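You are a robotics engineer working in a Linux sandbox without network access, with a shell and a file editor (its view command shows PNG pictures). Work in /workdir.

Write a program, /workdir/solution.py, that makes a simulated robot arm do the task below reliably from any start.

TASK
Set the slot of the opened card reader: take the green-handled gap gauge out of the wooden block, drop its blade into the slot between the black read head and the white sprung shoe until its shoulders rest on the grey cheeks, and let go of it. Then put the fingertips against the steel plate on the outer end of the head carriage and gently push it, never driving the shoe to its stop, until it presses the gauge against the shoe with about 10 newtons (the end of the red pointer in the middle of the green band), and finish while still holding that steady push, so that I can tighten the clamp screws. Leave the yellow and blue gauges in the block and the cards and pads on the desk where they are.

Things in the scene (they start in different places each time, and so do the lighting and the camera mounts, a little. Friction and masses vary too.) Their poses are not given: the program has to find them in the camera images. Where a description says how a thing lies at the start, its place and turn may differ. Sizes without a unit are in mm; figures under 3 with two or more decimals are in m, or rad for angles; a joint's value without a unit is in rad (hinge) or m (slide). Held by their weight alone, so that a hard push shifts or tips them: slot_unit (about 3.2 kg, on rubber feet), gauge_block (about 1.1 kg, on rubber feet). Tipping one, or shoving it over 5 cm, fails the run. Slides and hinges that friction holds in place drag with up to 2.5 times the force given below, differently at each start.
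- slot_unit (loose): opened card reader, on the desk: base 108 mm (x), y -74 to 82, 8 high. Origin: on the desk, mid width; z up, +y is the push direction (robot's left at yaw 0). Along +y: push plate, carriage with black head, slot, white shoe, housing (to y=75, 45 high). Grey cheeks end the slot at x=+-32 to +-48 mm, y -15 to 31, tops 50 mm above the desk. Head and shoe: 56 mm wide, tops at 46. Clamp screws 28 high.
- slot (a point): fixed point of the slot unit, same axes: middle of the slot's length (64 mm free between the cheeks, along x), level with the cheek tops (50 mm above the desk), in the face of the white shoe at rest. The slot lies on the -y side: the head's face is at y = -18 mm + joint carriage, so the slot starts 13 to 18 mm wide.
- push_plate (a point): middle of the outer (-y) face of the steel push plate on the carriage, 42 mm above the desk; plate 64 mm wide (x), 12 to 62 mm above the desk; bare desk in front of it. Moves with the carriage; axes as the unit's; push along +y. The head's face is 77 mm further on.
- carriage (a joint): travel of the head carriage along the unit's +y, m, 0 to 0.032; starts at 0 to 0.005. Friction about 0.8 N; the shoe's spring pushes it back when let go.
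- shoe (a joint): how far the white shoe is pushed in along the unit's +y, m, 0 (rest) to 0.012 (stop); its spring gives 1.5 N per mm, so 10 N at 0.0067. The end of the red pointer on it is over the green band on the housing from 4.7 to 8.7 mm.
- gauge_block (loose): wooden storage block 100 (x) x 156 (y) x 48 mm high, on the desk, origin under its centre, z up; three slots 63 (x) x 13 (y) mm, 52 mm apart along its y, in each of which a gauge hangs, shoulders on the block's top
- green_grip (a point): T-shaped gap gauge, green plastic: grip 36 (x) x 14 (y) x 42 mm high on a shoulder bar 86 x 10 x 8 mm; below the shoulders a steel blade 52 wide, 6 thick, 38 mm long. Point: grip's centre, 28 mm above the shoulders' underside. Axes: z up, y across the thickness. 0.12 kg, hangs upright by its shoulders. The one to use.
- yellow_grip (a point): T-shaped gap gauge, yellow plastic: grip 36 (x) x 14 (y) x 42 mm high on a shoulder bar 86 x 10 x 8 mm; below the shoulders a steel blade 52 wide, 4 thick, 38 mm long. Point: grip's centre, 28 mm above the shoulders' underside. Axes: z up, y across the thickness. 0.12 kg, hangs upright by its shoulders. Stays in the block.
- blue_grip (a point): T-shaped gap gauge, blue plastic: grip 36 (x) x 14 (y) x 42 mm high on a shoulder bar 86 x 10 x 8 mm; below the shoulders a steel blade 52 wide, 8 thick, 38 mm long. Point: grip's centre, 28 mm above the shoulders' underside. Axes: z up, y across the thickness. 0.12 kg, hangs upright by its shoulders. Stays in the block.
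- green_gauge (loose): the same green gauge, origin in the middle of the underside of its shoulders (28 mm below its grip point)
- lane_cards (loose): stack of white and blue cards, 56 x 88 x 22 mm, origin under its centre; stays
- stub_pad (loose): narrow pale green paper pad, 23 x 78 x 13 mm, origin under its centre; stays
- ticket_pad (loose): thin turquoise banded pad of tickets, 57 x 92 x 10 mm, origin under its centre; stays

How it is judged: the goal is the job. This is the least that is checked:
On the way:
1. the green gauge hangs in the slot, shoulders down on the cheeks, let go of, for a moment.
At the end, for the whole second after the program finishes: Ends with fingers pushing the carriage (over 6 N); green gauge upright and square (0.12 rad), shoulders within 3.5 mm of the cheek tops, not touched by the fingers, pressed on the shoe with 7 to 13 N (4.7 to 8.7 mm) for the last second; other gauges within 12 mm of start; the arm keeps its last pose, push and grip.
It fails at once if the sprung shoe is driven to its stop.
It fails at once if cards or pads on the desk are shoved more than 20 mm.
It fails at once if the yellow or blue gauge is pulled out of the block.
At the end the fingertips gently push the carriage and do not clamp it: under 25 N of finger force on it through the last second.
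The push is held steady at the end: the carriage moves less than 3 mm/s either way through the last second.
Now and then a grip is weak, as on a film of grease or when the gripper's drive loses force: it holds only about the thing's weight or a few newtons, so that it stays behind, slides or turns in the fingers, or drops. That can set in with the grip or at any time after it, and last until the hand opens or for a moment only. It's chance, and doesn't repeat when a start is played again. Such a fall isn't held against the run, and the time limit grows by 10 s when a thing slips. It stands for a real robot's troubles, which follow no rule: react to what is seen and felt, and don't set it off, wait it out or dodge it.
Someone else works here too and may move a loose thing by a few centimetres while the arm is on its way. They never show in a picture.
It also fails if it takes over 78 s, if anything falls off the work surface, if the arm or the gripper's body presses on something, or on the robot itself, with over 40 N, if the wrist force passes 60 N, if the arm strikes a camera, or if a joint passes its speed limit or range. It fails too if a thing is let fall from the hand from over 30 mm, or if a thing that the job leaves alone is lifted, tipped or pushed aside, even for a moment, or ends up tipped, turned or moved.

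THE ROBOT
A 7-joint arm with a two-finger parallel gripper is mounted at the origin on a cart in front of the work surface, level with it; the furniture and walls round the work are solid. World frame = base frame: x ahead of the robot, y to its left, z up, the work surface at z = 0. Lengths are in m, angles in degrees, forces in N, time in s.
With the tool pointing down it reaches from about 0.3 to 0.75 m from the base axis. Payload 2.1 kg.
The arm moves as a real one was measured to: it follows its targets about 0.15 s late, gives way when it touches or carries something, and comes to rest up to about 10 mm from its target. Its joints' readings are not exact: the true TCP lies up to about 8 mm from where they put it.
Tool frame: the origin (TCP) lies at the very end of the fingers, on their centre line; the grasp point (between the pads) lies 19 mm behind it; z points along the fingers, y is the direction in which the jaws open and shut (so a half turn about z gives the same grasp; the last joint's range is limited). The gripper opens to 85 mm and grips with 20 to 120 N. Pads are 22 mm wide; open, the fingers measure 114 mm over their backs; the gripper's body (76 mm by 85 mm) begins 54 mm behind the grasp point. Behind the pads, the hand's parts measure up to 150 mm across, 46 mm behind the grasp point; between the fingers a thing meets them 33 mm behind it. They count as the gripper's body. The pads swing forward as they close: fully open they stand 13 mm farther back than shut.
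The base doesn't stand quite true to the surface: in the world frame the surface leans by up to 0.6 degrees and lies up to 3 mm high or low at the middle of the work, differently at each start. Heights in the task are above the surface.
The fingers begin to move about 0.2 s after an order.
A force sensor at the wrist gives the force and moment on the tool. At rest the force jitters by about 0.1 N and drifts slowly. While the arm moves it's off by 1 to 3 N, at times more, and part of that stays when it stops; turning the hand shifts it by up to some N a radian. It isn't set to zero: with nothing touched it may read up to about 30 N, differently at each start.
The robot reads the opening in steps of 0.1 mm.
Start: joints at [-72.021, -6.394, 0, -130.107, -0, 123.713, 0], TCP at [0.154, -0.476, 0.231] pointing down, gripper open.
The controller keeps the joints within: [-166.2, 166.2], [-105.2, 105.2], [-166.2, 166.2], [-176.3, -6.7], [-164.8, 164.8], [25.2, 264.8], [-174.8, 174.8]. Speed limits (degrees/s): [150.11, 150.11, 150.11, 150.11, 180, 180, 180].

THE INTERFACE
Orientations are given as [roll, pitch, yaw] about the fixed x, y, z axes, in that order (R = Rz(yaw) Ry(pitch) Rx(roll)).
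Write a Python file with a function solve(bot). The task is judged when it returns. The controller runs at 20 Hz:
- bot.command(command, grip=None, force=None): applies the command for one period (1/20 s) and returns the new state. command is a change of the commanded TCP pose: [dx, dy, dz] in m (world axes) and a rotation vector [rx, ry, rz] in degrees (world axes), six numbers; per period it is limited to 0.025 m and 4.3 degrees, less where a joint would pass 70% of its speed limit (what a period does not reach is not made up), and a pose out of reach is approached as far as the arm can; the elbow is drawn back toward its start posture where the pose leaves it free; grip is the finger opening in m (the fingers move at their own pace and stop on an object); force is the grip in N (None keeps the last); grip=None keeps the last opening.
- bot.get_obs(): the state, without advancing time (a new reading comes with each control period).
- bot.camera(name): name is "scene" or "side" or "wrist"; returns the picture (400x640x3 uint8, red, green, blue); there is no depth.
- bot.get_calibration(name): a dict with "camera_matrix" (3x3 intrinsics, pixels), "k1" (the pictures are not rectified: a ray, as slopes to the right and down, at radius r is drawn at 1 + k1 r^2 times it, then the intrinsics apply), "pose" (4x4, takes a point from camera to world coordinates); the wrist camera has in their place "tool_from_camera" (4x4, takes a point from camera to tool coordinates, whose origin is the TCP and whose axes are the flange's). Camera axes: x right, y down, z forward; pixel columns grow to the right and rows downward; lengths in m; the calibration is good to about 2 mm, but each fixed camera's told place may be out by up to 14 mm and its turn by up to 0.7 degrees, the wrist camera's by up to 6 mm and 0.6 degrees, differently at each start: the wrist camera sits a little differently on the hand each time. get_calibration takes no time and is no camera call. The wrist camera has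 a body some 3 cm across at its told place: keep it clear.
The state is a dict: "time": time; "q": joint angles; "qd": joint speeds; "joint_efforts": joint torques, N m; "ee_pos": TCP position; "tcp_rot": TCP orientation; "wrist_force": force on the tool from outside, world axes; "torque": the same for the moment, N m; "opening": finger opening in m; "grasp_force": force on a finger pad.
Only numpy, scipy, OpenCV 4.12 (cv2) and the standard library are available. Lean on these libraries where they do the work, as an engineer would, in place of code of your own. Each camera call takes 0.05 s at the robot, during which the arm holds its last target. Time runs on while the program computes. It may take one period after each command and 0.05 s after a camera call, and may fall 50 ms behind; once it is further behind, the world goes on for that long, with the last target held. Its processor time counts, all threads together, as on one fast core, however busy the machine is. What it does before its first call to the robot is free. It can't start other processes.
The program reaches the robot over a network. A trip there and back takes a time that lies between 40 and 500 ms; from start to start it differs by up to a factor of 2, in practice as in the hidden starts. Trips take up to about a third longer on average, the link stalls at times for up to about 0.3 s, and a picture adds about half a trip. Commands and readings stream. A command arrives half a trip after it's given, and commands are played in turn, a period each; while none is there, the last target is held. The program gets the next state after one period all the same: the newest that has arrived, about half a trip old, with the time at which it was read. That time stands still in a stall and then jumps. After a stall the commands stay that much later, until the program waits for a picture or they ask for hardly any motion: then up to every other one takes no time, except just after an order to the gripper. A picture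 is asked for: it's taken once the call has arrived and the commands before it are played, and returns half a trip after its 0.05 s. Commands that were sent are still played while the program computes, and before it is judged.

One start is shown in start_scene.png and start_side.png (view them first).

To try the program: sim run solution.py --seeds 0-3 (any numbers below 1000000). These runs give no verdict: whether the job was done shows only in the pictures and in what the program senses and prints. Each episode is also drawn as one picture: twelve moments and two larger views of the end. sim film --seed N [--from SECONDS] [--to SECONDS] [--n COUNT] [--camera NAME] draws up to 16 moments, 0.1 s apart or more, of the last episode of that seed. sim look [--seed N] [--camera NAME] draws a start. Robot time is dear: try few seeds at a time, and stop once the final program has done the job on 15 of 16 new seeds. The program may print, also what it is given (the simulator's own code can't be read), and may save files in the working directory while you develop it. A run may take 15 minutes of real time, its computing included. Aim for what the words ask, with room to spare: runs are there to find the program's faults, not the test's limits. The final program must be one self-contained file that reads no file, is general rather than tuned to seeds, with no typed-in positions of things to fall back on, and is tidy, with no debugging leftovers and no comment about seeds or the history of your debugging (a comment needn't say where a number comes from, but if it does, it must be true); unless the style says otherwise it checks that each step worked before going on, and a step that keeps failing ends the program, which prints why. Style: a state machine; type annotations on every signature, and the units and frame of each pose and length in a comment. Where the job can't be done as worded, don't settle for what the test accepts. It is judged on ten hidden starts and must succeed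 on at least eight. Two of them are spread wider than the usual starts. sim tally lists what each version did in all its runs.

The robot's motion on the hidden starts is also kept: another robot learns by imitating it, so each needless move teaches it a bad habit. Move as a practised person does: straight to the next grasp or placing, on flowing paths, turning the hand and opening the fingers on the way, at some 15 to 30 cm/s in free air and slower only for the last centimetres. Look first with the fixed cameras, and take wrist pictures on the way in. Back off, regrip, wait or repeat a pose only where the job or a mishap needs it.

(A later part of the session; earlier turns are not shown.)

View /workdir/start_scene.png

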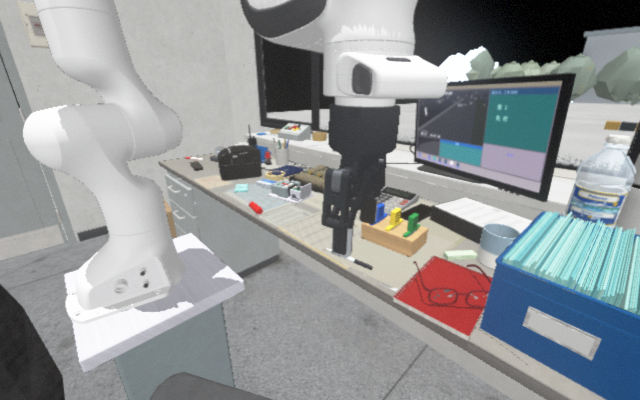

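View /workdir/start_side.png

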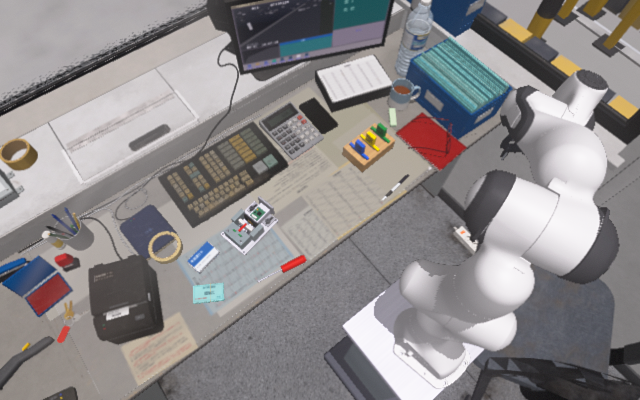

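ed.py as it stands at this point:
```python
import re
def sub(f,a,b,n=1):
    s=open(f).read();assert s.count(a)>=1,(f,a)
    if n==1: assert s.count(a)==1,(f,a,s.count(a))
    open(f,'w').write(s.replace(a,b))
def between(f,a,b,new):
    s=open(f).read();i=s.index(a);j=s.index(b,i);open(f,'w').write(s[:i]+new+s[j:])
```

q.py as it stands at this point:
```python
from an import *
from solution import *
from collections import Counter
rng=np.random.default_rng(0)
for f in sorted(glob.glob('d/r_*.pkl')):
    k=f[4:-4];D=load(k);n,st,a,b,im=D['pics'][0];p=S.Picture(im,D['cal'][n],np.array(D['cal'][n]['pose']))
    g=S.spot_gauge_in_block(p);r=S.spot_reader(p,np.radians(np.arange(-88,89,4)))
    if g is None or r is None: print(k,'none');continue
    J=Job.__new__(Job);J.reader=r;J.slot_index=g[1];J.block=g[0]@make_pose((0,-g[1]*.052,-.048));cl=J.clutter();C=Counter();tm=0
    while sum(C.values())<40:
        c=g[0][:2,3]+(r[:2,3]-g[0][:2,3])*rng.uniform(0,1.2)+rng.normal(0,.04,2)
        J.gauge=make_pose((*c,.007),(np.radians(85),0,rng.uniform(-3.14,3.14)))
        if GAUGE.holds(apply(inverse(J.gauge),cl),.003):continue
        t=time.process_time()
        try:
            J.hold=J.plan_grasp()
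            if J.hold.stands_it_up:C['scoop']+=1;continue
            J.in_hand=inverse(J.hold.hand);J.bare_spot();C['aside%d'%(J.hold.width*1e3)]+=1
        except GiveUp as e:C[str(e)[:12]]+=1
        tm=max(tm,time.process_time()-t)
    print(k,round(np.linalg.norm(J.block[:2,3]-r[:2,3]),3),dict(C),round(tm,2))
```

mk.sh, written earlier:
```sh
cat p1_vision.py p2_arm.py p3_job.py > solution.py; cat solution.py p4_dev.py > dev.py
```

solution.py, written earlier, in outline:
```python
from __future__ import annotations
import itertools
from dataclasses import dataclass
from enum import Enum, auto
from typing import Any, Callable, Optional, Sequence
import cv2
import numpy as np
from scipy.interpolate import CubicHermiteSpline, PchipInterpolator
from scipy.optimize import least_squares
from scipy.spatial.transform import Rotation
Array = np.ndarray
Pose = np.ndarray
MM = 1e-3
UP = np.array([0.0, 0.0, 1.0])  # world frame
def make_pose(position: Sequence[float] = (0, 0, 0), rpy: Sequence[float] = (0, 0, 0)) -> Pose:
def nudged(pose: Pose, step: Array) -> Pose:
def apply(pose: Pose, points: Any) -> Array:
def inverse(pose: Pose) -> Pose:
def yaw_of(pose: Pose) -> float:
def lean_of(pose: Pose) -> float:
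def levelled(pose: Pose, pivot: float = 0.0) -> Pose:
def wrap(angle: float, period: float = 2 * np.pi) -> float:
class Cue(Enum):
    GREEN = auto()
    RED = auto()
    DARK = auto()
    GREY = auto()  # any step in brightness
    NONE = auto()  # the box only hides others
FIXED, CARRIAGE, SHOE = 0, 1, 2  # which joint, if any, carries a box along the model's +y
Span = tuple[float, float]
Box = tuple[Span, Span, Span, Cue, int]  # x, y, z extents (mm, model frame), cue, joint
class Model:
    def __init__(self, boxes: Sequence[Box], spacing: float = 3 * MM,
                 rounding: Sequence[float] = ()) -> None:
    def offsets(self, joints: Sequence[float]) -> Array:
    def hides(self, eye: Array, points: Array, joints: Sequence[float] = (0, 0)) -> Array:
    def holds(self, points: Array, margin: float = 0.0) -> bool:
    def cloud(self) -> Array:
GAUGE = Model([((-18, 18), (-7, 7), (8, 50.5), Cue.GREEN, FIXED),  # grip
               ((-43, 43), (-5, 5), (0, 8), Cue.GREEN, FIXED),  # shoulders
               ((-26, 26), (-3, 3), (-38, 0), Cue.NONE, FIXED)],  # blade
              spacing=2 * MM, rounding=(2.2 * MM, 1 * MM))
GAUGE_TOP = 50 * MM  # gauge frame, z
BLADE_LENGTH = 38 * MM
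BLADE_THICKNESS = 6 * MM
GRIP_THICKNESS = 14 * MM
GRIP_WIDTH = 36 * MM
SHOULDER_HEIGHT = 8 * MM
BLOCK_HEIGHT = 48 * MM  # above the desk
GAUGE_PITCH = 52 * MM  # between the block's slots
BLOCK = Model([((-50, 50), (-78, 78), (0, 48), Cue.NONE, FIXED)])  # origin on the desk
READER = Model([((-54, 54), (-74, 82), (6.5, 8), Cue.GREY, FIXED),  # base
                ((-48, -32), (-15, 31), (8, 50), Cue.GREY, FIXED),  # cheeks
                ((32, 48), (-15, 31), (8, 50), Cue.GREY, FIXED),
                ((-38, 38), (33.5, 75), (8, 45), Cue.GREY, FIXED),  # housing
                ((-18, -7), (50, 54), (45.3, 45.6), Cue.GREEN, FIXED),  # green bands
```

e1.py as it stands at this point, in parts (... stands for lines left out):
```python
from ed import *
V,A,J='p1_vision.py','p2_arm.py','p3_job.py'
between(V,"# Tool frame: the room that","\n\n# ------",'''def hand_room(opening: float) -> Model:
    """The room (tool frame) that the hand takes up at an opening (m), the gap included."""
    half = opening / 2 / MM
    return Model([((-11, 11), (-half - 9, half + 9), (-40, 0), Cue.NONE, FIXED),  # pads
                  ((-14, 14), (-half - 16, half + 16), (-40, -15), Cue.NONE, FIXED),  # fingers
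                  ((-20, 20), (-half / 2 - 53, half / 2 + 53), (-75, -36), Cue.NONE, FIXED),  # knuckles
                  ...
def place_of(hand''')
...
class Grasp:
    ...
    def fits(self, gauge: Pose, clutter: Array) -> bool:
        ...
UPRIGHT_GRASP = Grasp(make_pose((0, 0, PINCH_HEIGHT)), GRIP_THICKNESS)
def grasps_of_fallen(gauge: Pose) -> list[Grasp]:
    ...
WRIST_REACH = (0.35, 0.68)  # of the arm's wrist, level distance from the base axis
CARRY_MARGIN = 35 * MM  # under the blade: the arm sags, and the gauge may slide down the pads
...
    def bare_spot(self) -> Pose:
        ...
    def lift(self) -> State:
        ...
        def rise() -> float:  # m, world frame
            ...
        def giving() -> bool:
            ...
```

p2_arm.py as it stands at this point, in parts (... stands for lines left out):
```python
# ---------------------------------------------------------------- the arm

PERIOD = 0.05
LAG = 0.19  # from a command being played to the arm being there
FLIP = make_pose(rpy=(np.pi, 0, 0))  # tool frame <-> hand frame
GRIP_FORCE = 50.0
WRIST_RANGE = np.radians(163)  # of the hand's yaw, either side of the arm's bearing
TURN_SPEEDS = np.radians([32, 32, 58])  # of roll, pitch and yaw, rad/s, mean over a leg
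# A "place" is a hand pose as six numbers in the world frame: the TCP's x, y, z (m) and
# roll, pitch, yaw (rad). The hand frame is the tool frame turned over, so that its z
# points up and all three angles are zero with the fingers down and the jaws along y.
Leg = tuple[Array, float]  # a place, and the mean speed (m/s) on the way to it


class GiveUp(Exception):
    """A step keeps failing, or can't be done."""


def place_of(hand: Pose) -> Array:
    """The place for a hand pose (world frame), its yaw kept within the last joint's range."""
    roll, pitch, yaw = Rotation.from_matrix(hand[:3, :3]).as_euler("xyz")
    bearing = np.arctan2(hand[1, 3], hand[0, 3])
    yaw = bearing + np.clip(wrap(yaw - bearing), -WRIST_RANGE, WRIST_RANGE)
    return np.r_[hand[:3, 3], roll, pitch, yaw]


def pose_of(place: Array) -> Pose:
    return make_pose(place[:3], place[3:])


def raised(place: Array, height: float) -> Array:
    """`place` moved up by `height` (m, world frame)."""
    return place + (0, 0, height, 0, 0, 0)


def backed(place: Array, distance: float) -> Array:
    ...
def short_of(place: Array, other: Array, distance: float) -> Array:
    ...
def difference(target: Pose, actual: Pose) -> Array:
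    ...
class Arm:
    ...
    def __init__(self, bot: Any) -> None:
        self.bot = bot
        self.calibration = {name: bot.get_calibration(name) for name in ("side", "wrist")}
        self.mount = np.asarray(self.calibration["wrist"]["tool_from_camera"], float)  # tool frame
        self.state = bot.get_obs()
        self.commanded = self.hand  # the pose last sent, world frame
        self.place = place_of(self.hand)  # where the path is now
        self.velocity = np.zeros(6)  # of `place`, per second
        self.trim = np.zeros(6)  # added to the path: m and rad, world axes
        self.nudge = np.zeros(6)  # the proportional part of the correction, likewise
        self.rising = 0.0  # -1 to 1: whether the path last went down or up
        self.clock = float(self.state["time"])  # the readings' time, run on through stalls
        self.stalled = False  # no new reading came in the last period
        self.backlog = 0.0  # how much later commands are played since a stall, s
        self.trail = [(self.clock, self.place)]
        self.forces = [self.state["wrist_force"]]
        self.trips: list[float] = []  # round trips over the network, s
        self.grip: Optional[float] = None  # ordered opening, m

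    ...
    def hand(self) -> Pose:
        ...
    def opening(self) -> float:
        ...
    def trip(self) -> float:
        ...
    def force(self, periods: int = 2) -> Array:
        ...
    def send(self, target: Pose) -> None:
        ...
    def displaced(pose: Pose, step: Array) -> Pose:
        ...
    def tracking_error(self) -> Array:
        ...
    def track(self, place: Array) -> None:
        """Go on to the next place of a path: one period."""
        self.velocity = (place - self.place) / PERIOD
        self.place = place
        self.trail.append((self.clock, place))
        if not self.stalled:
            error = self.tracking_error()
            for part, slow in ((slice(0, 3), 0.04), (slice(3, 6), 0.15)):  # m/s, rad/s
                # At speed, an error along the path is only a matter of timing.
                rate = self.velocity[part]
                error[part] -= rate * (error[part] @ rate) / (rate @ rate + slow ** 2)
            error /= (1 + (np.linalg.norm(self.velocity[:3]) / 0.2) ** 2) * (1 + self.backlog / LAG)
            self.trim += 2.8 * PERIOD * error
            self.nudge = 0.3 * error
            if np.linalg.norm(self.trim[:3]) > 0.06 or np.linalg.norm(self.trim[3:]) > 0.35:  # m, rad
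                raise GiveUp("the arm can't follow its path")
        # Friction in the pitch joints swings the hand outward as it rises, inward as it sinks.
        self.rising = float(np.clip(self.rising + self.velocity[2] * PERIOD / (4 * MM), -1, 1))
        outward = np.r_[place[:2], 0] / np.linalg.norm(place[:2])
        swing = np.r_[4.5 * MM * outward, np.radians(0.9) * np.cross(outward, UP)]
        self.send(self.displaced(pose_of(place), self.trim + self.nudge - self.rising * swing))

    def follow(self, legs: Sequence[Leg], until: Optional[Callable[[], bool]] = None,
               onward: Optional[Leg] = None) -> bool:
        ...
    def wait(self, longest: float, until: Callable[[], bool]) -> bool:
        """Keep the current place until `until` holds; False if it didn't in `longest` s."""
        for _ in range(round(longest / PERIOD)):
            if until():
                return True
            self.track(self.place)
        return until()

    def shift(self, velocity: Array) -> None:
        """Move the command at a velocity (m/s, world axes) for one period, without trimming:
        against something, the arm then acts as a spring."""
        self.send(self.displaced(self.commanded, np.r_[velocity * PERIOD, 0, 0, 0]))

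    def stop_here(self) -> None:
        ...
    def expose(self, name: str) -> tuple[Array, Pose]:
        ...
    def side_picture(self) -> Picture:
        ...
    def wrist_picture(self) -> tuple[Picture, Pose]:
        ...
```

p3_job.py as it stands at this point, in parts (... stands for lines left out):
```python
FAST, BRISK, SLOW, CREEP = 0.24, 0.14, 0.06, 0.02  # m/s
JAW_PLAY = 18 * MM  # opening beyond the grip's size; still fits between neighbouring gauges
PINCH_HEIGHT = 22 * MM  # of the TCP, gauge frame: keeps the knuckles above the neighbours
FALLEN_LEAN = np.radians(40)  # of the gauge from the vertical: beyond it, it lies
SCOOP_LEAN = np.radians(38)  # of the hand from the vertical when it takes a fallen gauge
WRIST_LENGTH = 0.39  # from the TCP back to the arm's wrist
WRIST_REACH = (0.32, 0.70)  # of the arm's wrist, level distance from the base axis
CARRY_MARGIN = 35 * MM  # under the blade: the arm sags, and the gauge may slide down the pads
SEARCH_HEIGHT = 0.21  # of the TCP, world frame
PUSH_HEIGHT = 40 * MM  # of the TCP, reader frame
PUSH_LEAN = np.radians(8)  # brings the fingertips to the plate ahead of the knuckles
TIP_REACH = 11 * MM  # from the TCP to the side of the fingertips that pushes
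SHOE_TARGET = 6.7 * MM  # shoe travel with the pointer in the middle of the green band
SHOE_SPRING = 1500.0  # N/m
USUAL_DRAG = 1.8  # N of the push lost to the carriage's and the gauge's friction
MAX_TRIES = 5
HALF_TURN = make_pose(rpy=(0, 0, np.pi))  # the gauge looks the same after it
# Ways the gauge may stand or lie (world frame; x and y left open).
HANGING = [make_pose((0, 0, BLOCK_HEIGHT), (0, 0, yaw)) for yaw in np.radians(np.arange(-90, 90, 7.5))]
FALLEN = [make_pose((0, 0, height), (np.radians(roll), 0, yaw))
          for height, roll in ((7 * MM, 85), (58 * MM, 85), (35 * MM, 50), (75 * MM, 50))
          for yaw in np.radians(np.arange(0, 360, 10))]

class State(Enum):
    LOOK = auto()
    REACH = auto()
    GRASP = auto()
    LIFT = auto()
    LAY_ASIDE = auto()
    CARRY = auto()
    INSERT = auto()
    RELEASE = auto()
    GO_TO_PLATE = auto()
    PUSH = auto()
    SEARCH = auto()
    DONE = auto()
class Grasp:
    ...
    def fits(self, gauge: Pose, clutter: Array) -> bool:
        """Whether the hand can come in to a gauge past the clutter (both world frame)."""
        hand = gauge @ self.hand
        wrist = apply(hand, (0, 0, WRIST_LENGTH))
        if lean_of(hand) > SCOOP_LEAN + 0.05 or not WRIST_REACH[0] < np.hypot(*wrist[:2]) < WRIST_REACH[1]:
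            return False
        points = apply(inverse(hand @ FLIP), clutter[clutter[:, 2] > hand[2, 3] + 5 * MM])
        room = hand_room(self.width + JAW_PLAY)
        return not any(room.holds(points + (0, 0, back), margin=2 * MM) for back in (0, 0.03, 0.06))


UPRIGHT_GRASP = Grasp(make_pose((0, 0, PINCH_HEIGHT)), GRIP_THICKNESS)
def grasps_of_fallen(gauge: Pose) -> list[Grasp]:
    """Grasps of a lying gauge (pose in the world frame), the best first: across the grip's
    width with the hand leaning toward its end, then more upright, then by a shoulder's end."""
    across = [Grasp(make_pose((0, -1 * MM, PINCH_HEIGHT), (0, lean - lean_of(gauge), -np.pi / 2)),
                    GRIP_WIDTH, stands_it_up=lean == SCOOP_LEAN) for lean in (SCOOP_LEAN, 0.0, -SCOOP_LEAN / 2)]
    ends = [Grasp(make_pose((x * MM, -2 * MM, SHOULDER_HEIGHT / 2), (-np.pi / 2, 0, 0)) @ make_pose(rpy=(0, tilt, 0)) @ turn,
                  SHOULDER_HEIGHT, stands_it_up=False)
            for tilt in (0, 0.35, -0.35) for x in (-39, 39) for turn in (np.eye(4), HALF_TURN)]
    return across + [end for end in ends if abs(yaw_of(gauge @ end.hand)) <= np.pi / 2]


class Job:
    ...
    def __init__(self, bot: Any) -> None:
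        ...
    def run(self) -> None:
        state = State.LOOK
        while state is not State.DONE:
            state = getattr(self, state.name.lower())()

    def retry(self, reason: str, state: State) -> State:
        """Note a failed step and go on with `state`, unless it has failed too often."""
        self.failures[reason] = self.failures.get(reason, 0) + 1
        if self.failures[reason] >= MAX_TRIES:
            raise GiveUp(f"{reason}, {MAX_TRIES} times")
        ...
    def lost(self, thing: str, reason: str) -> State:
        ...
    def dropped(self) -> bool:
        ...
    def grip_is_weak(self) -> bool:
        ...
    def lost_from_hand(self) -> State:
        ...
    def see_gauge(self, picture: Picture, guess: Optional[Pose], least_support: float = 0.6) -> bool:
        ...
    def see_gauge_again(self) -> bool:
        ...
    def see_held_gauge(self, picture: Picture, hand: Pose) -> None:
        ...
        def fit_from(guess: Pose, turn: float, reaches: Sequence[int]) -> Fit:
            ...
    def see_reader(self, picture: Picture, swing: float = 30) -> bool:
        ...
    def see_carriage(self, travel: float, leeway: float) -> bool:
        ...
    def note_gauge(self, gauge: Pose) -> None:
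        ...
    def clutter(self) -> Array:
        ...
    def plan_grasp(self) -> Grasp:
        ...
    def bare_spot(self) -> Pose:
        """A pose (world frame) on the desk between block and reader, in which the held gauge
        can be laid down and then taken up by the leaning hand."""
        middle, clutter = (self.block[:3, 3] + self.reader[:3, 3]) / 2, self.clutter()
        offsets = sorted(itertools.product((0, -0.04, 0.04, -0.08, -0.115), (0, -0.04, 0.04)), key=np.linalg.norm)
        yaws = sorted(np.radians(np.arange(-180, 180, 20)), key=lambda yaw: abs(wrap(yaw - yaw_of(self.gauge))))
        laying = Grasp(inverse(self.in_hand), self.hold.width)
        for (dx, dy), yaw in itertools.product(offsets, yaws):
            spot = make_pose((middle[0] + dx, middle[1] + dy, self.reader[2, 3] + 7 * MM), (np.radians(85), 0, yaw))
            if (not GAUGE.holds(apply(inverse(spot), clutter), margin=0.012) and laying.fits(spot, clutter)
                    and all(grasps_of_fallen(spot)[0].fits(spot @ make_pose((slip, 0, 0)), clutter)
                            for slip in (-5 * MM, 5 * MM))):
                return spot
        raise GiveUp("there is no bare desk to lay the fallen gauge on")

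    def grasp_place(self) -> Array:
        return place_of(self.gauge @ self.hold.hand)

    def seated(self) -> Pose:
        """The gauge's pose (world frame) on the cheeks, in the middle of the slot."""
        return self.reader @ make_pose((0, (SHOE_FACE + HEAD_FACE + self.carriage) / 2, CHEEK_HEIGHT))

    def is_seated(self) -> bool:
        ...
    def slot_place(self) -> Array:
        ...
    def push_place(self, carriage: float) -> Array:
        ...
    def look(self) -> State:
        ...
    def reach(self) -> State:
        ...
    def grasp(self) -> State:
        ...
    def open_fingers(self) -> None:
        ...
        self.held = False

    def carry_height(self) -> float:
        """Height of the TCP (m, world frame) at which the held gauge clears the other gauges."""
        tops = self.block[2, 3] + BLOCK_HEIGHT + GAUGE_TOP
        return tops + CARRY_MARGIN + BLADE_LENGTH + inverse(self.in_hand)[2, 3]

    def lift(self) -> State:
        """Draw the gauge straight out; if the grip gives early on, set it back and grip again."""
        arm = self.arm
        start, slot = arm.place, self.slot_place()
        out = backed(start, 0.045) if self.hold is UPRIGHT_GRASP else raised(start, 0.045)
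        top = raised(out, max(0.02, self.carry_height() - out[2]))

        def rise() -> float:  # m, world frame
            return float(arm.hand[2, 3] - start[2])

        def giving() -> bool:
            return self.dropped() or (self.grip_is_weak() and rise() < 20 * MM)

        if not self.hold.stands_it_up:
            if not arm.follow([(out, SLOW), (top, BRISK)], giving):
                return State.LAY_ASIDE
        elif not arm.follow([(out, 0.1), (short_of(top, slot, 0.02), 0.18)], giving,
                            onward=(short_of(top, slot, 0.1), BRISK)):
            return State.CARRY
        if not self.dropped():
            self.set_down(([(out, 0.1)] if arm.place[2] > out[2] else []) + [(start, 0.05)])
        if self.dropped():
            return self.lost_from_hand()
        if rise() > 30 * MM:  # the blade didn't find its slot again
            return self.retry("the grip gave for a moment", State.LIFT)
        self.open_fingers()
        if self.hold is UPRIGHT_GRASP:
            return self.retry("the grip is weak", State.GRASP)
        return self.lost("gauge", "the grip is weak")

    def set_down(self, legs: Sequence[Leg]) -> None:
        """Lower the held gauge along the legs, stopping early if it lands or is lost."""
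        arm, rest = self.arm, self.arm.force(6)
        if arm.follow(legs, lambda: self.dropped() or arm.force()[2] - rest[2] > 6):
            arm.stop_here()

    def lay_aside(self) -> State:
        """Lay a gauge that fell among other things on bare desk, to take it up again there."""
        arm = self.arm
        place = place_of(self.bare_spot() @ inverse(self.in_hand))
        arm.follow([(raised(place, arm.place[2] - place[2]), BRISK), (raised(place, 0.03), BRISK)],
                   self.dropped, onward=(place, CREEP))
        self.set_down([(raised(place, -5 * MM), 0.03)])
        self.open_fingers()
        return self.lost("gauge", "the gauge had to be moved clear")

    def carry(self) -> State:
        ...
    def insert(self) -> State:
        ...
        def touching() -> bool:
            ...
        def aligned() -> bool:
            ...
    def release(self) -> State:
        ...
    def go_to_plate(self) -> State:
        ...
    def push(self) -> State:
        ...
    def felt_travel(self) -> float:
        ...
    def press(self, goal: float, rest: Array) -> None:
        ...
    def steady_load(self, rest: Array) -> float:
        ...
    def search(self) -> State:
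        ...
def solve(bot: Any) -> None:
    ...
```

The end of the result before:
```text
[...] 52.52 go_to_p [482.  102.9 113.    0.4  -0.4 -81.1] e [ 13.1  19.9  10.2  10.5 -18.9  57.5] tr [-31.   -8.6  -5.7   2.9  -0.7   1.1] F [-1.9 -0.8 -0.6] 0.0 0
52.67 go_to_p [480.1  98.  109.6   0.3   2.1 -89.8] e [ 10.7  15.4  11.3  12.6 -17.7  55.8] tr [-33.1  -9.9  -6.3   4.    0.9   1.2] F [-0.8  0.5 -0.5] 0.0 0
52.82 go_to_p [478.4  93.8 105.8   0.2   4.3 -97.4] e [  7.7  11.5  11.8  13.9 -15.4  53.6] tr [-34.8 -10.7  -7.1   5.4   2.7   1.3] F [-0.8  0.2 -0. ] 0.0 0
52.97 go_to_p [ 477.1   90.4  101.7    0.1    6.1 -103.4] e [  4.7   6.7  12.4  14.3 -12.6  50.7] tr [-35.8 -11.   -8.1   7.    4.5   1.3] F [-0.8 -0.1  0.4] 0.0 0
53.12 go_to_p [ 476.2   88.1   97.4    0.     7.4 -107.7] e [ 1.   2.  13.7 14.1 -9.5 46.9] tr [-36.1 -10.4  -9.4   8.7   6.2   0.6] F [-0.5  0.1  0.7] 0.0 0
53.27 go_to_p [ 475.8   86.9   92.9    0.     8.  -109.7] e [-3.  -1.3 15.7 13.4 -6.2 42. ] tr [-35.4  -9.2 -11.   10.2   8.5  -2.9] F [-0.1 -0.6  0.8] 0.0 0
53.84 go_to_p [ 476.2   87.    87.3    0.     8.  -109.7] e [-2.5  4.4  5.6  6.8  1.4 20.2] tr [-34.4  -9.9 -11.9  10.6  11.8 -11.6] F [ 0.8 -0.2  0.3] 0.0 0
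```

```bash
cd /workdir; cat > e2.py <<'E'
from ed import *
V,A,J='p1_vision.py','p2_arm.py','p3_job.py'
between(A,"TURN_SPEEDS =","Leg = ",'''TURN_SPEEDS = np.radians([32, 32, 58])  # of the two tilts and the yaw, rad/s, mean over a leg
TOUCH_FORCE, BUMP_FORCE = 8.0, 25.0  # N off the wrist's free reading
# A "place" is a hand pose as six numbers in the world frame: the TCP's x, y, z (m), the
# hand's tilt as a rotation vector's x and y, and its yaw before that tilt (rad). The hand
# frame is the tool frame turned over, so that its z points up and all three angles are
# zero with the fingers down and the jaws along y.
''')
between(A,"def place_of(hand","def raised",'''class Bump(Exception):
    """The hand is running into something."""


def place_of(hand: Pose) -> Array:
    """The place for a hand pose (world frame), its yaw kept within the last joint's range."""
    tilt = np.cross(UP, hand[:3, 2]) / np.sinc(lean_of(hand) / np.pi)
    yaw = yaw_of(Rotation.from_rotvec(-tilt).as_matrix() @ hand[:3, :3])
    bearing = np.arctan2(hand[1, 3], hand[0, 3])
    return np.r_[hand[:3, 3], tilt[:2], bearing + np.clip(wrap(yaw - bearing), -WRIST_RANGE, WRIST_RANGE)]


def pose_of(place: Array) -> Pose:
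    """The hand pose (world frame) for a place."""
    return nudged(make_pose(place[:3]), np.r_[0, 0, 0, place[3:5], 0]) @ make_pose(rpy=(0, 0, place[5]))


''')
sub(A,'''        self.trips: list''','''        self.free_force = np.array(self.state["wrist_force"], float)  # the reading with nothing touched
        self.trips: list''')
sub(A,'''        self.trail.append((self.clock, place))
        if not self.stalled:
''','''        self.trail.append((self.clock, place))
        contact = self.force(3) - self.free_force
        if np.linalg.norm(contact) > BUMP_FORCE and contact @ self.velocity[:3] < 0:
            raise Bump
        if np.linalg.norm(contact) > TOUCH_FORCE:  # trimming would only press harder
            self.nudge = np.zeros(6)
        elif not self.stalled:
            self.free_force += np.clip(contact, -0.1, 0.1)
''')
sub(A,'''    def shift(self''','''    def settle(self, until: Callable[[], bool]) -> bool:
        """Let the hand catch up with the path; returns whether `until` held before it had."""
        self.wait(0.6 + self.trip, lambda: until() or np.linalg.norm(self.hand[:3, 3] - self.place[:3]) < 3 * MM)
        return until()

    def shift(self''')
sub(J,'''            state = getattr(self, state.name.lower())()
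''','''            try:
                state = getattr(self, state.name.lower())()
            except Bump:
                self.arm.stop_here()
                self.missing.add("reader")
                state = self.lost("reader" if self.held else "gauge", "the hand ran into something")
''')
sub(J,'''        if lean_of(hand) > SCOOP_LEAN + 0.05 or not WRIST_REACH[0] < np.hypot(*wrist[:2]) < WRIST_REACH[1]:
            return False
''','''        if (lean_of(hand) > SCOOP_LEAN + 0.05 or not WRIST_REACH[0] < np.hypot(*wrist[:2]) < WRIST_REACH[1]
                or np.linalg.norm(difference(pose_of(place_of(hand)), hand)) > 0.05):
            return False
''')
between(J,"    across = [Grasp(","    return across",'''    across = [Grasp(make_pose((0, depth, PINCH_HEIGHT), (0, lean - lean_of(gauge), -np.pi / 2)),
                    GRIP_WIDTH, stands_it_up=lean == SCOOP_LEAN)
              for lean, depth in ((SCOOP_LEAN, 2 * MM), (0.0, -1 * MM), (-SCOOP_LEAN / 2, 1 * MM))]
    ends = [Grasp(make_pose((x, -1 * MM, SHOULDER_HEIGHT / 2), (-np.pi / 2, 0, 0))
                  @ make_pose(rpy=(0, tilt, 0)) @ turn, SHOULDER_HEIGHT, stands_it_up=False)
            for tilt in (0, 0.35, -0.35) for x in (-39 * MM, 39 * MM) for turn in (np.eye(4), HALF_TURN)]
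''')
between(J,"        offsets = sorted(","    def grasp_place",'''        laying = Grasp(inverse(self.in_hand), self.hold.width)
        spots = [make_pose((middle[0] + dx, middle[1] + dy, self.reader[2, 3] + 7 * MM), (np.radians(85), 0, yaw))
                 for dx in (0, -0.04, 0.04, -0.08, -0.115) for dy in (0, -0.04, 0.04)
                 for yaw in np.radians(np.arange(-180, 180, 20))]

        def effort(spot: Pose) -> float:  # the way from the middle (m), and the hand's turn
            turn = place_of(spot @ laying.hand)[5] - self.arm.place[5]
            return float(np.linalg.norm((spot[:3, 3] - middle)[:2]) + 0.03 * abs(turn))

        for spot in sorted(spots, key=effort):
            scoop = grasps_of_fallen(spot)[0]
            if (all(scoop.fits(make_pose(rpy=(0, 0, 0)) @ spot @ make_pose(rpy=(0, turn, 0)), clutter) for turn in (-0.08, 0.08))
                    and laying.fits(spot, clutter) and not GAUGE.holds(apply(inverse(spot), clutter), margin=0.012)):
                return spot
        raise GiveUp("there is no bare desk to lay the fallen gauge on")

'''.replace("make_pose(rpy=(0, 0, 0)) @ ",""))
between(J,"    def lift(self)","    def lay_aside",'''    def lift(self) -> State:
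        """Draw the gauge straight out; if the grip gives early on, leave it there and grip again."""
        arm = self.arm
        start, slot = arm.place, self.slot_place()
        out = backed(start, 0.04) if self.hold is UPRIGHT_GRASP else raised(start, 0.04)
        top = raised(out, max(0.02, self.carry_height() - out[2]))

        def giving() -> bool:
            return self.dropped() or (self.grip_is_weak() and arm.hand[2, 3] - start[2] < 20 * MM)

        if not self.hold.stands_it_up:
            if not arm.follow([(out, SLOW), (top, BRISK)], giving):
                return State.LAY_ASIDE
        elif not arm.follow([(out, 0.075), (short_of(top, slot, 0.02), 0.18)], giving,
                            onward=(short_of(top, slot, 0.1), BRISK)):
            return State.CARRY
        arm.velocity = np.zeros(6)
        if arm.place[2] - start[2] > HARMLESS_FALL:  # too high to let go
            if not arm.settle(self.dropped) and self.grip_is_weak():
                self.set_down([(out, SLOW), (raised(start, 0.01), 0.04)])
            if self.dropped():
                return self.lost_from_hand()
            if arm.place[2] - start[2] > HARMLESS_FALL:
                return self.retry("the grip gave for a moment", State.LIFT)
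        self.open_fingers()
        if self.hold is UPRIGHT_GRASP:
            return self.retry("the grip is weak", State.GRASP)
        return self.lost("gauge", "the grip is weak")

    def set_down(self, legs: Sequence[Leg]) -> None:
        """Lower the held gauge along the legs, stopping early if it lands or is lost."""
        arm, rest = self.arm, self.arm.force(6)

        def landed() -> bool:
            return self.dropped() or arm.force()[2] - rest[2] > 5

        if arm.follow(legs, landed) or arm.settle(landed):
            arm.stop_here()

''')
sub(J,"MAX_TRIES = 5\n","HARMLESS_FALL = 26 * MM\nMAX_TRIES = 5\n")
E
python3 e2.py; sh mk.sh; python3 q.py 2>&1 | tail -3; grep -n "J.in_hand" q.py; python3 -c "
from solution import *
for r in [(0,0,1),(.3,-.6,2),(0,.1,-1.5)]:
    h=make_pose((.5,.1,.2),r);print(abs(pose_of(place_of(h))-h).max())"
```

```text
    turn = place_of(spot @ laying.hand)[5] - self.arm.place[5]
                                             ^^^^^^^^
AttributeError: 'Job' object has no attribute 'arm'
18:            J.in_hand=inverse(J.hold.hand);J.bare_spot();C['aside%d'%(J.hold.width*1e3)]+=1
0.0
4.996003610813204e-16
2.7755575615628914e-16
```

```bash
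cd /workdir; cat > e3.py <<'E'
from ed import *
J='p3_job.py'
between(J,"        if not self.hold.stands_it_up:\n            if not arm.follow","        if self.hold is UPRIGHT_GRASP:\n            return self.retry",'''        if self.hold.stands_it_up:
            top, then = short_of(top, slot, 0.02), State.CARRY
            onward = (short_of(top, slot, 0.08), BRISK)
        else:
            then, onward = State.LAY_ASIDE, None
        if not arm.follow([(out, 0.075), (top, 0.18)], giving, onward):
            return then
        arm.velocity = np.zeros(6)
        if arm.place[2] - start[2] > HARMLESS_FALL:  # too high to let go
            if not arm.settle(self.dropped) and self.grip_is_weak():
                self.set_down([(out, SLOW), (raised(start, 0.01), 0.04)])
            if self.dropped():
                return self.lost_from_hand()
            if arm.place[2] - start[2] > HARMLESS_FALL:
                arm.follow([(raised(arm.place, top[2] - arm.place[2]), BRISK)], self.dropped)
                return self.retry("the grip gave for a moment", then)
        arm.grip = self.hold.width + JAW_PLAY
        arm.follow([(raised(start, 0.005), BRISK)])
        self.open_fingers()
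''')
E
python3 e3.py; sh mk.sh; sed -i 's/J.in_hand=inverse(J.hold.hand);/J.in_hand=inverse(J.hold.hand);J.arm=type("A",(),dict(place=place_of(J.gauge@J.hold.hand)));/' q.py; python3 q.py; (cat dev.py hook.py; echo "_PLAN={'39':('carry',14),'175':('carry',24),'266':('carry',8)}") > devh.py; sed -i 's/J.pinch/J.hold.hand/' hook.py devh.py; sim run devh.py --seeds 0,2,4; sim tally | tail -2
```

```text
175_4021 0.557 {'scoop': 18, 'aside36': 22} 0.19
260_4197 0.231 {'aside36': 17, 'aside8': 18, 'there is no ': 1, 'scoop': 3, 'the gauge ha': 1} 1.17
266_3927 0.454 {'aside36': 18, 'aside8': 4, 'scoop': 17, 'the gauge ha': 1} 0.16
283_3798 0.2 {'aside8': 15, 'aside36': 21, 'scoop': 4} 1.09
292_3845 0.267 {'the gauge ha': 8, 'aside8': 11, 'aside36': 18, 'scoop': 3} 1.0
318_4021 0.388 {'aside8': 9, 'scoop': 12, 'aside36': 19} 0.33
343_4020 0.351 {'aside8': 10, 'aside36': 27, 'scoop': 3} 0.67
39_3904 0.403 {'aside36': 19, 'scoop': 14, 'aside8': 7} 0.24
70_3978 0.424 {'scoop': 15, 'aside36': 16, 'aside8': 9} 0.22
90_3989 0.251 {'aside8': 13, 'aside36': 19, 'the gauge ha': 5, 'scoop': 3} 1.26
seed 0: ran (38.64 s, 0.15 s of it while the program computed)
  peaks (forces smoothed over 0.04 s; joint_speed as a share of its limit): {'wrist_N': 11.9, 'joint_speed': 0.53}
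  printed:
    seen in hand [ -1.29   0.   -19.23   0.     0.14  16.91]
    6.9 s: the gauge slipped out of the fingers
    seen in hand [  37.02   -4.      1.02  -89.54   -0.   -168.29]
    15.1 s: the gauge had to be moved clear
    seen in hand [-16.9    0.   -15.83   0.    48.94  89.54]
    Holding: shoe in by 6.3 mm (9.5 N), push 11.7 N.
    gauge in reader [ 4.17 13.66 50.03] 0.8 min supports [('G', array([0.93, 0.  , 0.  , 0.  ])), ('R', array([0.74, 0.  , 0.97, 0.41]))]
    peakF {'reach': 5, 'grasp': 12, 'lift': 7, 'carry': 6, 'search': 4, 'lay_aside': 4, 'insert': 5, 'release': 7, 'go_to_plate': 4, 'push': 12} weak [(6.42, 0), (6.47, 0), (6.52, 0), (6.57, 0), (6.62, 0), (6.67, 0), (6.72, 0), (6.77, 0), (6.82, 0), (6.87, 0), (15.07, 0), (15.12, 0)] end 37.3
    39_3904 look@0.0 reach@0.3 grasp@3.1 lift@4.4 carry@5.5 search@6.9 reach@7.3 grasp@8.8 lift@10.2 lay_aside@11.5 search@15.1 reach@17.0 grasp@19.8 lift@21.1 carry@22.5 insert@26.0 release@27.9 go_to_plate@29.4 push@34.0
seed 2: ran (39.69 s, 0.1 s of it while the program computed)
  peaks (forces smoothed over 0.04 s; joint_speed as a share of its limit): {'wrist_N': 11.92, 'joint_speed': 0.49}; upsets: ['slot_unit was moved 19 mm at 26.3 s']
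  printed:
    seen in hand [ -0.7    0.   -20.32   0.     0.32  16.91]
    6.8 s: the gauge slipped out of the fingers
    seen in hand [-22.09   0.    -6.94   0.    72.07  89.54]
    15.6 s: the gauge had to be moved clear
    seen in hand [ -14.9    -0.    -16.69   -0.     44.92 -268.61]
    Holding: shoe in by 6.5 mm (9.8 N), push 12.0 N.
    gauge in reader [ 2.66 13.9  50.01] 0.84 min supports [('G', array([0.83, 0.  , 0.  , 0.  ])), ('R', array([0.  , 0.  , 0.  , 0.31]))]
    peakF {'reach': 4, 'grasp': 2, 'lift': 3, 'carry': 3, 'search': 6, 'lay_aside': 6, 'insert': 4, 'release': 7, 'go_to_plate': 2, 'push': 13} weak [(6.3, 0), (6.35, 0), (6.4, 0), (6.45, 0), (6.5, 0), (6.55, 0), (6.6, 0), (6.65, 0), (6.7, 0), (6.75, 0), (15.58, 0), (15.63, 0)] end 38.3
    266_3927 look@0.0 reach@0.3 grasp@3.2 lift@4.6 carry@5.7 search@6.8 reach@7.3 grasp@8.6 lift@10.0 lay_aside@11.3 search@15.6 reach@18.1 grasp@21.0 lift@22.4 carry@23.8 insert@27.6 release@29.2 go_to_plate@30.2 push@34.7
seed 4: ran (48.92 s, 0.23 s of it while the program computed)
  peaks (forces smoothed over 0.04 s; joint_speed as a share of its limit): {'wrist_N': 13.25, 'joint_speed': 0.68}
  printed:
    seen in hand [ -0.84   0.   -21.83   0.     0.13  16.91]
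    7.8 s: the gauge slipped out of the fingers
    seen in hand [-20.04   0.     0.96   0.    85.38  89.54]
    23.8 s: the gauge had to be moved clear
    seen in hand [-17.43   0.   -11.77   0.    49.57  89.54]
    Holding: shoe in by 6.6 mm (9.9 N), push 12.0 N.
    gauge in reader [ 4.29 13.96 50.04] 0.89 min supports [('G', array([0., 0., 0., 0.])), ('R', array([0.59, 0.  , 0.  , 0.37]))]
    peakF {'reach': 3, 'grasp': 13, 'lift': 5, 'carry': 3, 'search': 4, 'lay_aside': 4, 'insert': 3, 'release': 6, 'go_to_plate': 3, 'push': 12} weak [(7.35, 0), (7.4, 0), (7.45, 0), (7.5, 0), (7.55, 0), (7.6, 0), (7.65, 0), (7.7, 0), (7.75, 0), (7.8, 0), (23.79, 0), (23.84, 0)] end 47.6
    175_4021 look@0.0 reach@0.3 grasp@3.1 lift@4.7 carry@5.7 search@7.8 reach@13.1 grasp@17.1 lift@18.4 lay_aside@19.8 search@23.8 reach@27.3 grasp@30.6 lift@31.9 carry@33.3 insert@36.8 release@38.7 go_to_plate@40.1 push@44.5
seed 0 drawn, picture: /workdir/pics/film_43_0.png
seed 2 drawn, picture: /workdir/pics/film_43_2.png
seed 4 drawn, picture: /workdir/pics/film_43_4.png
3 run
version 10, devh.py: 3 runs, on seeds 0,2,4; peak wrist force 13 N, highest fall 91 mm, largest shift of a thing to be left alone 0 mm
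The program as it stands hasn't run.
```

View /workdir/pics/film_43_0.png

```bash
cd /workdir; sed -n '/^class Job/,$p' p3_job.py | sed -n '1,75p;130,330p'
```

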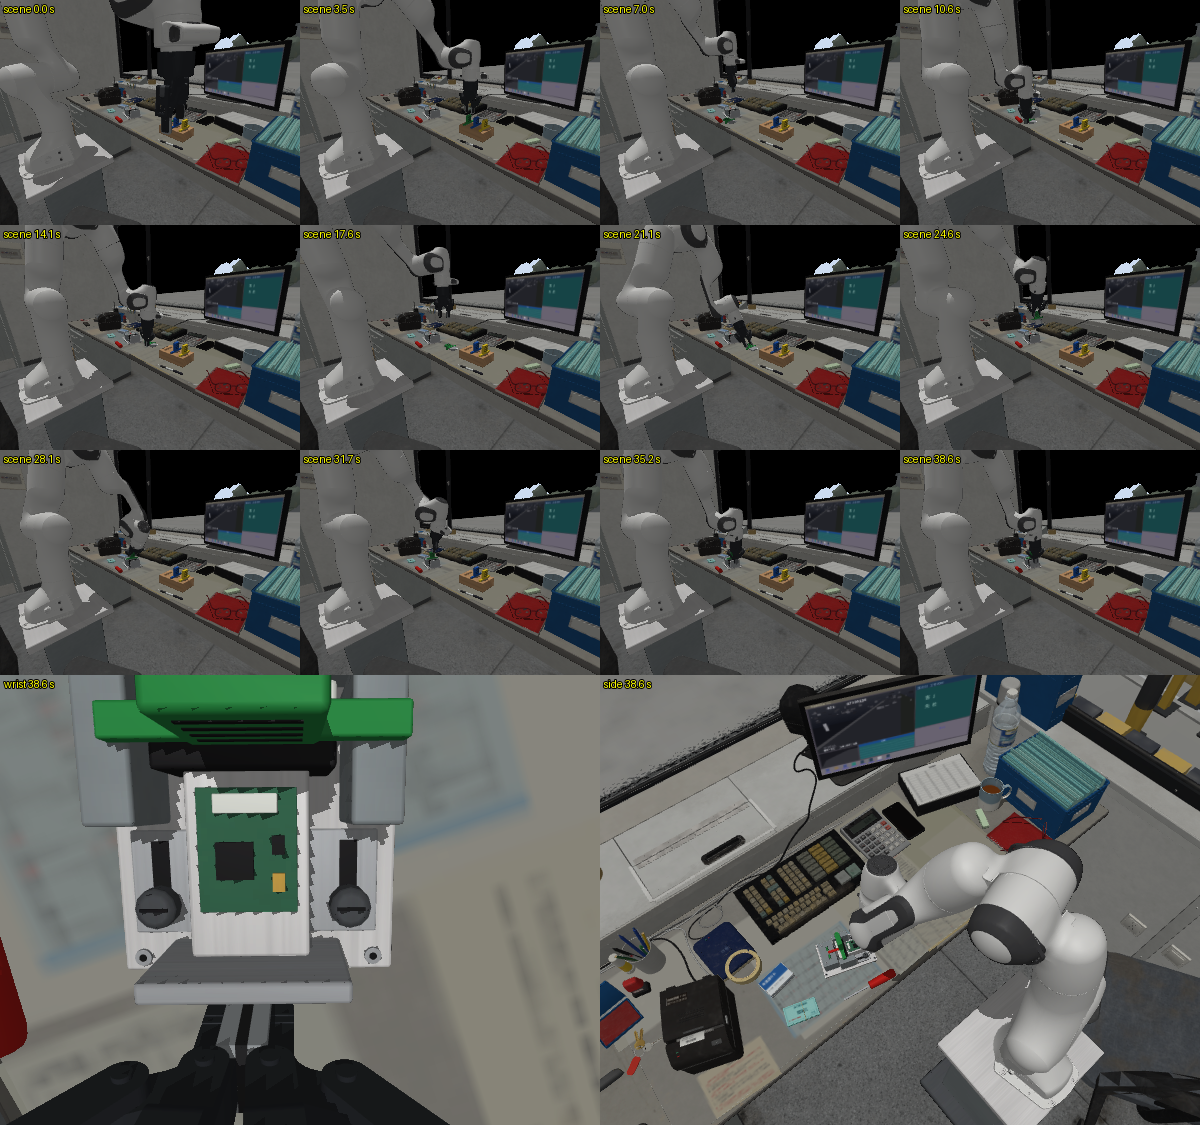

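```text
class Job:
    """The state machine: each state's method does one step and returns the next state."""

    def __init__(self, bot: Any) -> None:
        self.arm = Arm(bot)
        self.gauge = np.eye(4)  # world frame, where it was last seen out of the hand
        self.hold = UPRIGHT_GRASP  # the grasp that is planned or in use
        self.held = False
        self.in_hand = np.eye(4)  # the gauge in the hand frame, while it is held
        self.slot_index = 0  # the gauge's slot in the block: -1, 0 or 1 along y
        self.block = np.eye(4)  # world frame
        self.reader = np.eye(4)  # world frame
        self.carriage = 2.5 * MM  # its travel
        self.missing: set[str] = set()  # the things whose poses aren't known
        self.failures: dict[str, int] = {}

    def run(self) -> None:
        state = State.LOOK
        while state is not State.DONE:
            try:
                state = getattr(self, state.name.lower())()
            except Bump:
                self.arm.stop_here()
                self.missing.add("reader")
                state = self.lost("reader" if self.held else "gauge", "the hand ran into something")

    def retry(self, reason: str, state: State) -> State:
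        """Note a failed step and go on with `state`, unless it has failed too often."""
        self.failures[reason] = self.failures.get(reason, 0) + 1
        if self.failures[reason] >= MAX_TRIES:
            raise GiveUp(f"{reason}, {MAX_TRIES} times")
        print(f"{self.arm.clock:.1f} s: {reason}")
        return state

    def lost(self, thing: str, reason: str) -> State:
        self.missing.add(thing)
        return self.retry(reason, State.SEARCH)

    def dropped(self) -> bool:
        """Whether the fingers have closed past the gauge they were holding."""
        return self.held and self.arm.opening < 0.6 * self.hold.width

    def grip_is_weak(self) -> bool:
        return self.arm.state["grasp_force"] < GRIP_FORCE / 3

    def lost_from_hand(self) -> State:
        self.held = False
        return self.lost("gauge", "the gauge slipped out of the fingers")

    # ------------------------------------------------------------ seeing

    def see_gauge(self, picture: Picture, guess: Optional[Pose], least_support: float = 0.6) -> bool:
        """Update the loose gauge's pose from a guess (world frame)."""
        if guess is None:
            return False
        hanging = lean_of(guess) < 0.01
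        fit = fit_model(picture, GAUGE, guess, (8, 8, 5, 0.7, 0.2, 8, 0, 0)) if hanging else None
        if fit is None or fit.support[Cue.GREEN] < 0.75:
            fit = fit_model(picture, GAUGE, guess, (10, 10, 10, 6, 6, 8, 0, 0), reaches=(16, 9, 5, 3, 2))
        if fit.support[Cue.GREEN] < least_support:
            return False
        self.note_gauge(fit.pose)
        picture.obstacles.append((GAUGE, fit.pose))
        return True

    def see_gauge_again(self) -> bool:
        """Look for the gauge near where it was; it may have been moved with its block."""
        picture, _ = self.arm.wrist_picture()
        stances = [make_pose(rpy=(0, 0, turn)) @ self.gauge for turn in np.radians(np.arange(-28, 29, 7))]
        return self.see_gauge(picture, spot_gauge(picture, stances)) or self.see_gauge(picture, self.gauge)

    def see_held_gauge(self, picture: Picture, hand: Pose) -> None:
        """Update where the gauge sits in the fingers: it may slide on the pads or turn between them."""
        def fit_from(guess: Pose, turn: float, reaches: Sequence[int]) -> Fit:
            axes = np.abs(self.in_hand[:3, :3].T)  # the spreads below are along the hand's axes
            gauge = levelled(gauge, PINCH_HEIGHT)
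        suits = gauge[0, 0] > 0 if lean_of(gauge) < FALLEN_LEAN else gauge[2, 1] > 0
        self.gauge = gauge if suits else gauge @ HALF_TURN

    def clutter(self) -> Array:
        """Points (m, world frame) filling the reader, the block and the gauges left in it."""
        others = [(GAUGE, self.block @ make_pose((0, index * GAUGE_PITCH, BLOCK_HEIGHT)))
                  for index in (-1, 0, 1) if index != self.slot_index]
        return np.vstack([apply(pose, model.cloud())
                          for model, pose in [(READER, self.reader), (BLOCK, self.block), *others]])

    def plan_grasp(self) -> Grasp:
        if lean_of(self.gauge) < FALLEN_LEAN:
            return UPRIGHT_GRASP
        clutter = self.clutter()
        for grasp in grasps_of_fallen(self.gauge):
            if grasp.fits(self.gauge, clutter):
                return grasp
        raise GiveUp("the gauge has fallen where the fingers can't get at it")

    def bare_spot(self) -> Pose:
        """A pose (world frame) on the desk between block and reader, in which the held gauge
        can be laid down and then taken up by the leaning hand."""
        middle, clutter = (self.block[:3, 3] + self.reader[:3, 3]) / 2, self.clutter()
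        laying = Grasp(inverse(self.in_hand), self.hold.width)
        spots = [make_pose((middle[0] + dx, middle[1] + dy, self.reader[2, 3] + 7 * MM), (np.radians(85), 0, yaw))
                 for dx in (0, -0.04, 0.04, -0.08, -0.115) for dy in (0, -0.04, 0.04)
                 for yaw in np.radians(np.arange(-180, 180, 20))]

        def effort(spot: Pose) -> float:  # the way from the middle (m), and the hand's turn
            turn = place_of(spot @ laying.hand)[5] - self.arm.place[5]
            return float(np.linalg.norm((spot[:3, 3] - middle)[:2]) + 0.03 * abs(turn))

        for spot in sorted(spots, key=effort):
            scoop = grasps_of_fallen(spot)[0]
            if (all(scoop.fits(spot @ make_pose(rpy=(0, turn, 0)), clutter) for turn in (-0.08, 0.08))
                    and laying.fits(spot, clutter) and not GAUGE.holds(apply(inverse(spot), clutter), margin=0.012)):
                return spot
        raise GiveUp("there is no bare desk to lay the fallen gauge on")

    def grasp_place(self) -> Array:
        return place_of(self.gauge @ self.hold.hand)

    def seated(self) -> Pose:
        """The gauge's pose (world frame) on the cheeks, in the middle of the slot."""
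        return self.reader @ make_pose((0, (SHOE_FACE + HEAD_FACE + self.carriage) / 2, CHEEK_HEIGHT))

    def is_seated(self) -> bool:
        offset = inverse(self.seated()) @ self.gauge
        return bool((np.abs(offset[:3, 3]) < (0.01, 0.009, 0.006)).all() and lean_of(offset) < 0.15)

    def slot_place(self) -> Array:
        """The hand when the gauge it holds is seated."""
        hand = self.seated() @ inverse(self.in_hand)
        if self.hold is not UPRIGHT_GRASP:  # the hand leans: away from the block if that is near
            leans_to_block = hand[:3, 2] @ self.reader[:3, 1] < 0
            if leans_to_block == (np.linalg.norm(self.block[:3, 3] - hand[:3, 3]) < 0.35):
                hand = self.seated() @ HALF_TURN @ inverse(self.in_hand)
        return place_of(hand)

    def push_place(self, carriage: float) -> Array:
        """The hand with its fingertips on the plate at a carriage travel (m). It is turned so
        that its narrow side faces the plate and its camera looks down on the carriage."""
        tip = make_pose((0, PLATE_FACE + carriage - TIP_REACH, PUSH_HEIGHT), (0, PUSH_LEAN, -np.pi / 2))
        return place_of(self.reader @ tip)

    # ------------------------------------------------------------ states

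    def look(self) -> State:
        """Find both things roughly from the fixed camera, and calibrate the wrist camera."""
        arm = self.arm
        picture = arm.side_picture()
        arm.mount = calibrate_mount(arm.expose("wrist")[0], arm.calibration["wrist"], arm.opening)
        in_block = spot_gauge_in_block(picture)
        reader = spot_reader(picture, np.radians(np.arange(-88, 89, 4)))
        if in_block is None:
            self.missing.add("gauge")
        else:
            self.gauge, self.slot_index = in_block
        if reader is None:
            self.missing.add("reader")
        else:
            self.reader = reader
        return State.SEARCH if self.missing else State.REACH

    def reach(self) -> State:
        """Come in over the gauge, correcting the aim from wrist pictures on the way."""
        arm = self.arm
        self.hold = self.plan_grasp()
        arm.grip = self.hold.width + JAW_PLAY
        grasp = self.grasp_place()
        arm.follow([(short_of(backed(grasp, 0.12), arm.place, 0.015), FAST)], onward=(backed(grasp, 0.05), BRISK))
        self.see_gauge_again()
        for _ in range(MAX_TRIES):
            grasp = self.grasp_place()
            arm.follow([(backed(grasp, 0.05), 0.12)], onward=(grasp, SLOW))
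            if not self.see_gauge_again():
                break
            if np.linalg.norm((self.grasp_place() - grasp)[:2]) < 8 * MM:
                return State.GRASP
        return self.lost("gauge", "the gauge isn't where it was")

    def grasp(self) -> State:
        """Lower the fingers round the grip and close them."""
        arm = self.arm
        grasp, rest = self.grasp_place(), arm.force()
        legs = [(backed(grasp, 0.03), 0.05)] if arm.place[2] > grasp[2] + 0.03 else []
        legs.append((grasp, SLOW))
        if arm.follow(legs, lambda: arm.force()[2] - rest[2] > 7):
            arm.stop_here()
            if arm.place[2] - grasp[2] > 8 * MM:
                arm.follow([(backed(arm.place, 0.04), BRISK)])
                return self.retry("the fingers bumped into something", State.REACH)
            arm.follow([(raised(arm.place, 3 * MM), CREEP)])
        arm.grip = 0.0
        arm.wait(1.0, lambda: arm.opening < self.hold.width + 5 * MM and not self.grip_is_weak())
        if abs(arm.opening - self.hold.width) > 5 * MM:
            return self.lost("gauge", "the fingers missed the grip")
        if self.grip_is_weak():
            self.open_fingers()
            return self.retry("the grip is weak", State.GRASP)
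        miss = inverse(arm.hand) @ self.gauge @ self.hold.hand  # hand frame; the pads centre and square it
        turn = np.arctan2(miss[0, 2], miss[2, 2])
        self.in_hand = make_pose((miss[0, 3], 0, miss[2, 3]), (0, turn, 0)) @ inverse(self.hold.hand)
        self.held = True
        if not self.block[:3, 3].any():  # the first grasp is in the block
            self.block = self.gauge @ make_pose((0, -self.slot_index * GAUGE_PITCH, -BLOCK_HEIGHT))
        return State.LIFT

    def open_fingers(self) -> None:
        self.arm.grip = self.hold.width + JAW_PLAY
        if not self.arm.wait(2.0, lambda: self.arm.opening > self.hold.width + 6 * MM):
            raise GiveUp("the fingers don't open")
        self.held = False

    def carry_height(self) -> float:
        """Height of the TCP (m, world frame) at which the held gauge clears the other gauges."""
        tops = self.block[2, 3] + BLOCK_HEIGHT + GAUGE_TOP
        return tops + CARRY_MARGIN + BLADE_LENGTH + inverse(self.in_hand)[2, 3]

    def lift(self) -> State:
        """Draw the gauge straight out; if the grip gives early on, leave it there and grip again."""
        arm = self.arm
        start, slot = arm.place, self.slot_place()
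        out = backed(start, 0.04) if self.hold is UPRIGHT_GRASP else raised(start, 0.04)
        top = raised(out, max(0.02, self.carry_height() - out[2]))

        def giving() -> bool:
            return self.dropped() or (self.grip_is_weak() and arm.hand[2, 3] - start[2] < 20 * MM)

        if self.hold.stands_it_up:
            top, then = short_of(top, slot, 0.02), State.CARRY
            onward = (short_of(top, slot, 0.08), BRISK)
        else:
            then, onward = State.LAY_ASIDE, None
        if not arm.follow([(out, 0.075), (top, 0.18)], giving, onward):
            return then
        arm.velocity = np.zeros(6)
        if arm.place[2] - start[2] > HARMLESS_FALL:  # too high to let go
            if not arm.settle(self.dropped) and self.grip_is_weak():
                self.set_down([(out, SLOW), (raised(start, 0.01), 0.04)])
            if self.dropped():
                return self.lost_from_hand()
            if arm.place[2] - start[2] > HARMLESS_FALL:
                arm.follow([(raised(arm.place, top[2] - arm.place[2]), BRISK)], self.dropped)
                return self.retry("the grip gave for a moment", then)
        arm.grip = self.hold.width + JAW_PLAY
        arm.follow([(raised(start, 0.005), BRISK)])
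        self.open_fingers()
        if self.hold is UPRIGHT_GRASP:
            return self.retry("the grip is weak", State.GRASP)
        return self.lost("gauge", "the grip is weak")

    def set_down(self, legs: Sequence[Leg]) -> None:
        """Lower the held gauge along the legs, stopping early if it lands or is lost."""
        arm, rest = self.arm, self.arm.force(6)

        def landed() -> bool:
            return self.dropped() or arm.force()[2] - rest[2] > 5

        if arm.follow(legs, landed) or arm.settle(landed):
            arm.stop_here()

    def lay_aside(self) -> State:
        """Lay a gauge that fell among other things on bare desk, to take it up again there."""
        arm = self.arm
        place = place_of(self.bare_spot() @ inverse(self.in_hand))
        arm.follow([(raised(place, arm.place[2] - place[2]), BRISK), (raised(place, 0.03), BRISK)],
                   self.dropped, onward=(place, CREEP))
        self.set_down([(raised(place, -5 * MM), 0.03)])
        self.open_fingers()
        return self.lost("gauge", "the gauge had to be moved clear")

    def carry(self) -> State:
        """Bring the blade over the slot, seeing gauge and reader together on the way in."""
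        arm = self.arm
        slot = self.slot_place()
        if np.linalg.norm((arm.place - slot)[:2]) > 0.02:
            above = short_of(raised(slot, 0.095), arm.place, 0.02)
            crest = 0.4 * arm.place + 0.6 * above  # past the block
            crest[2] = max(self.carry_height(), above[2])
```

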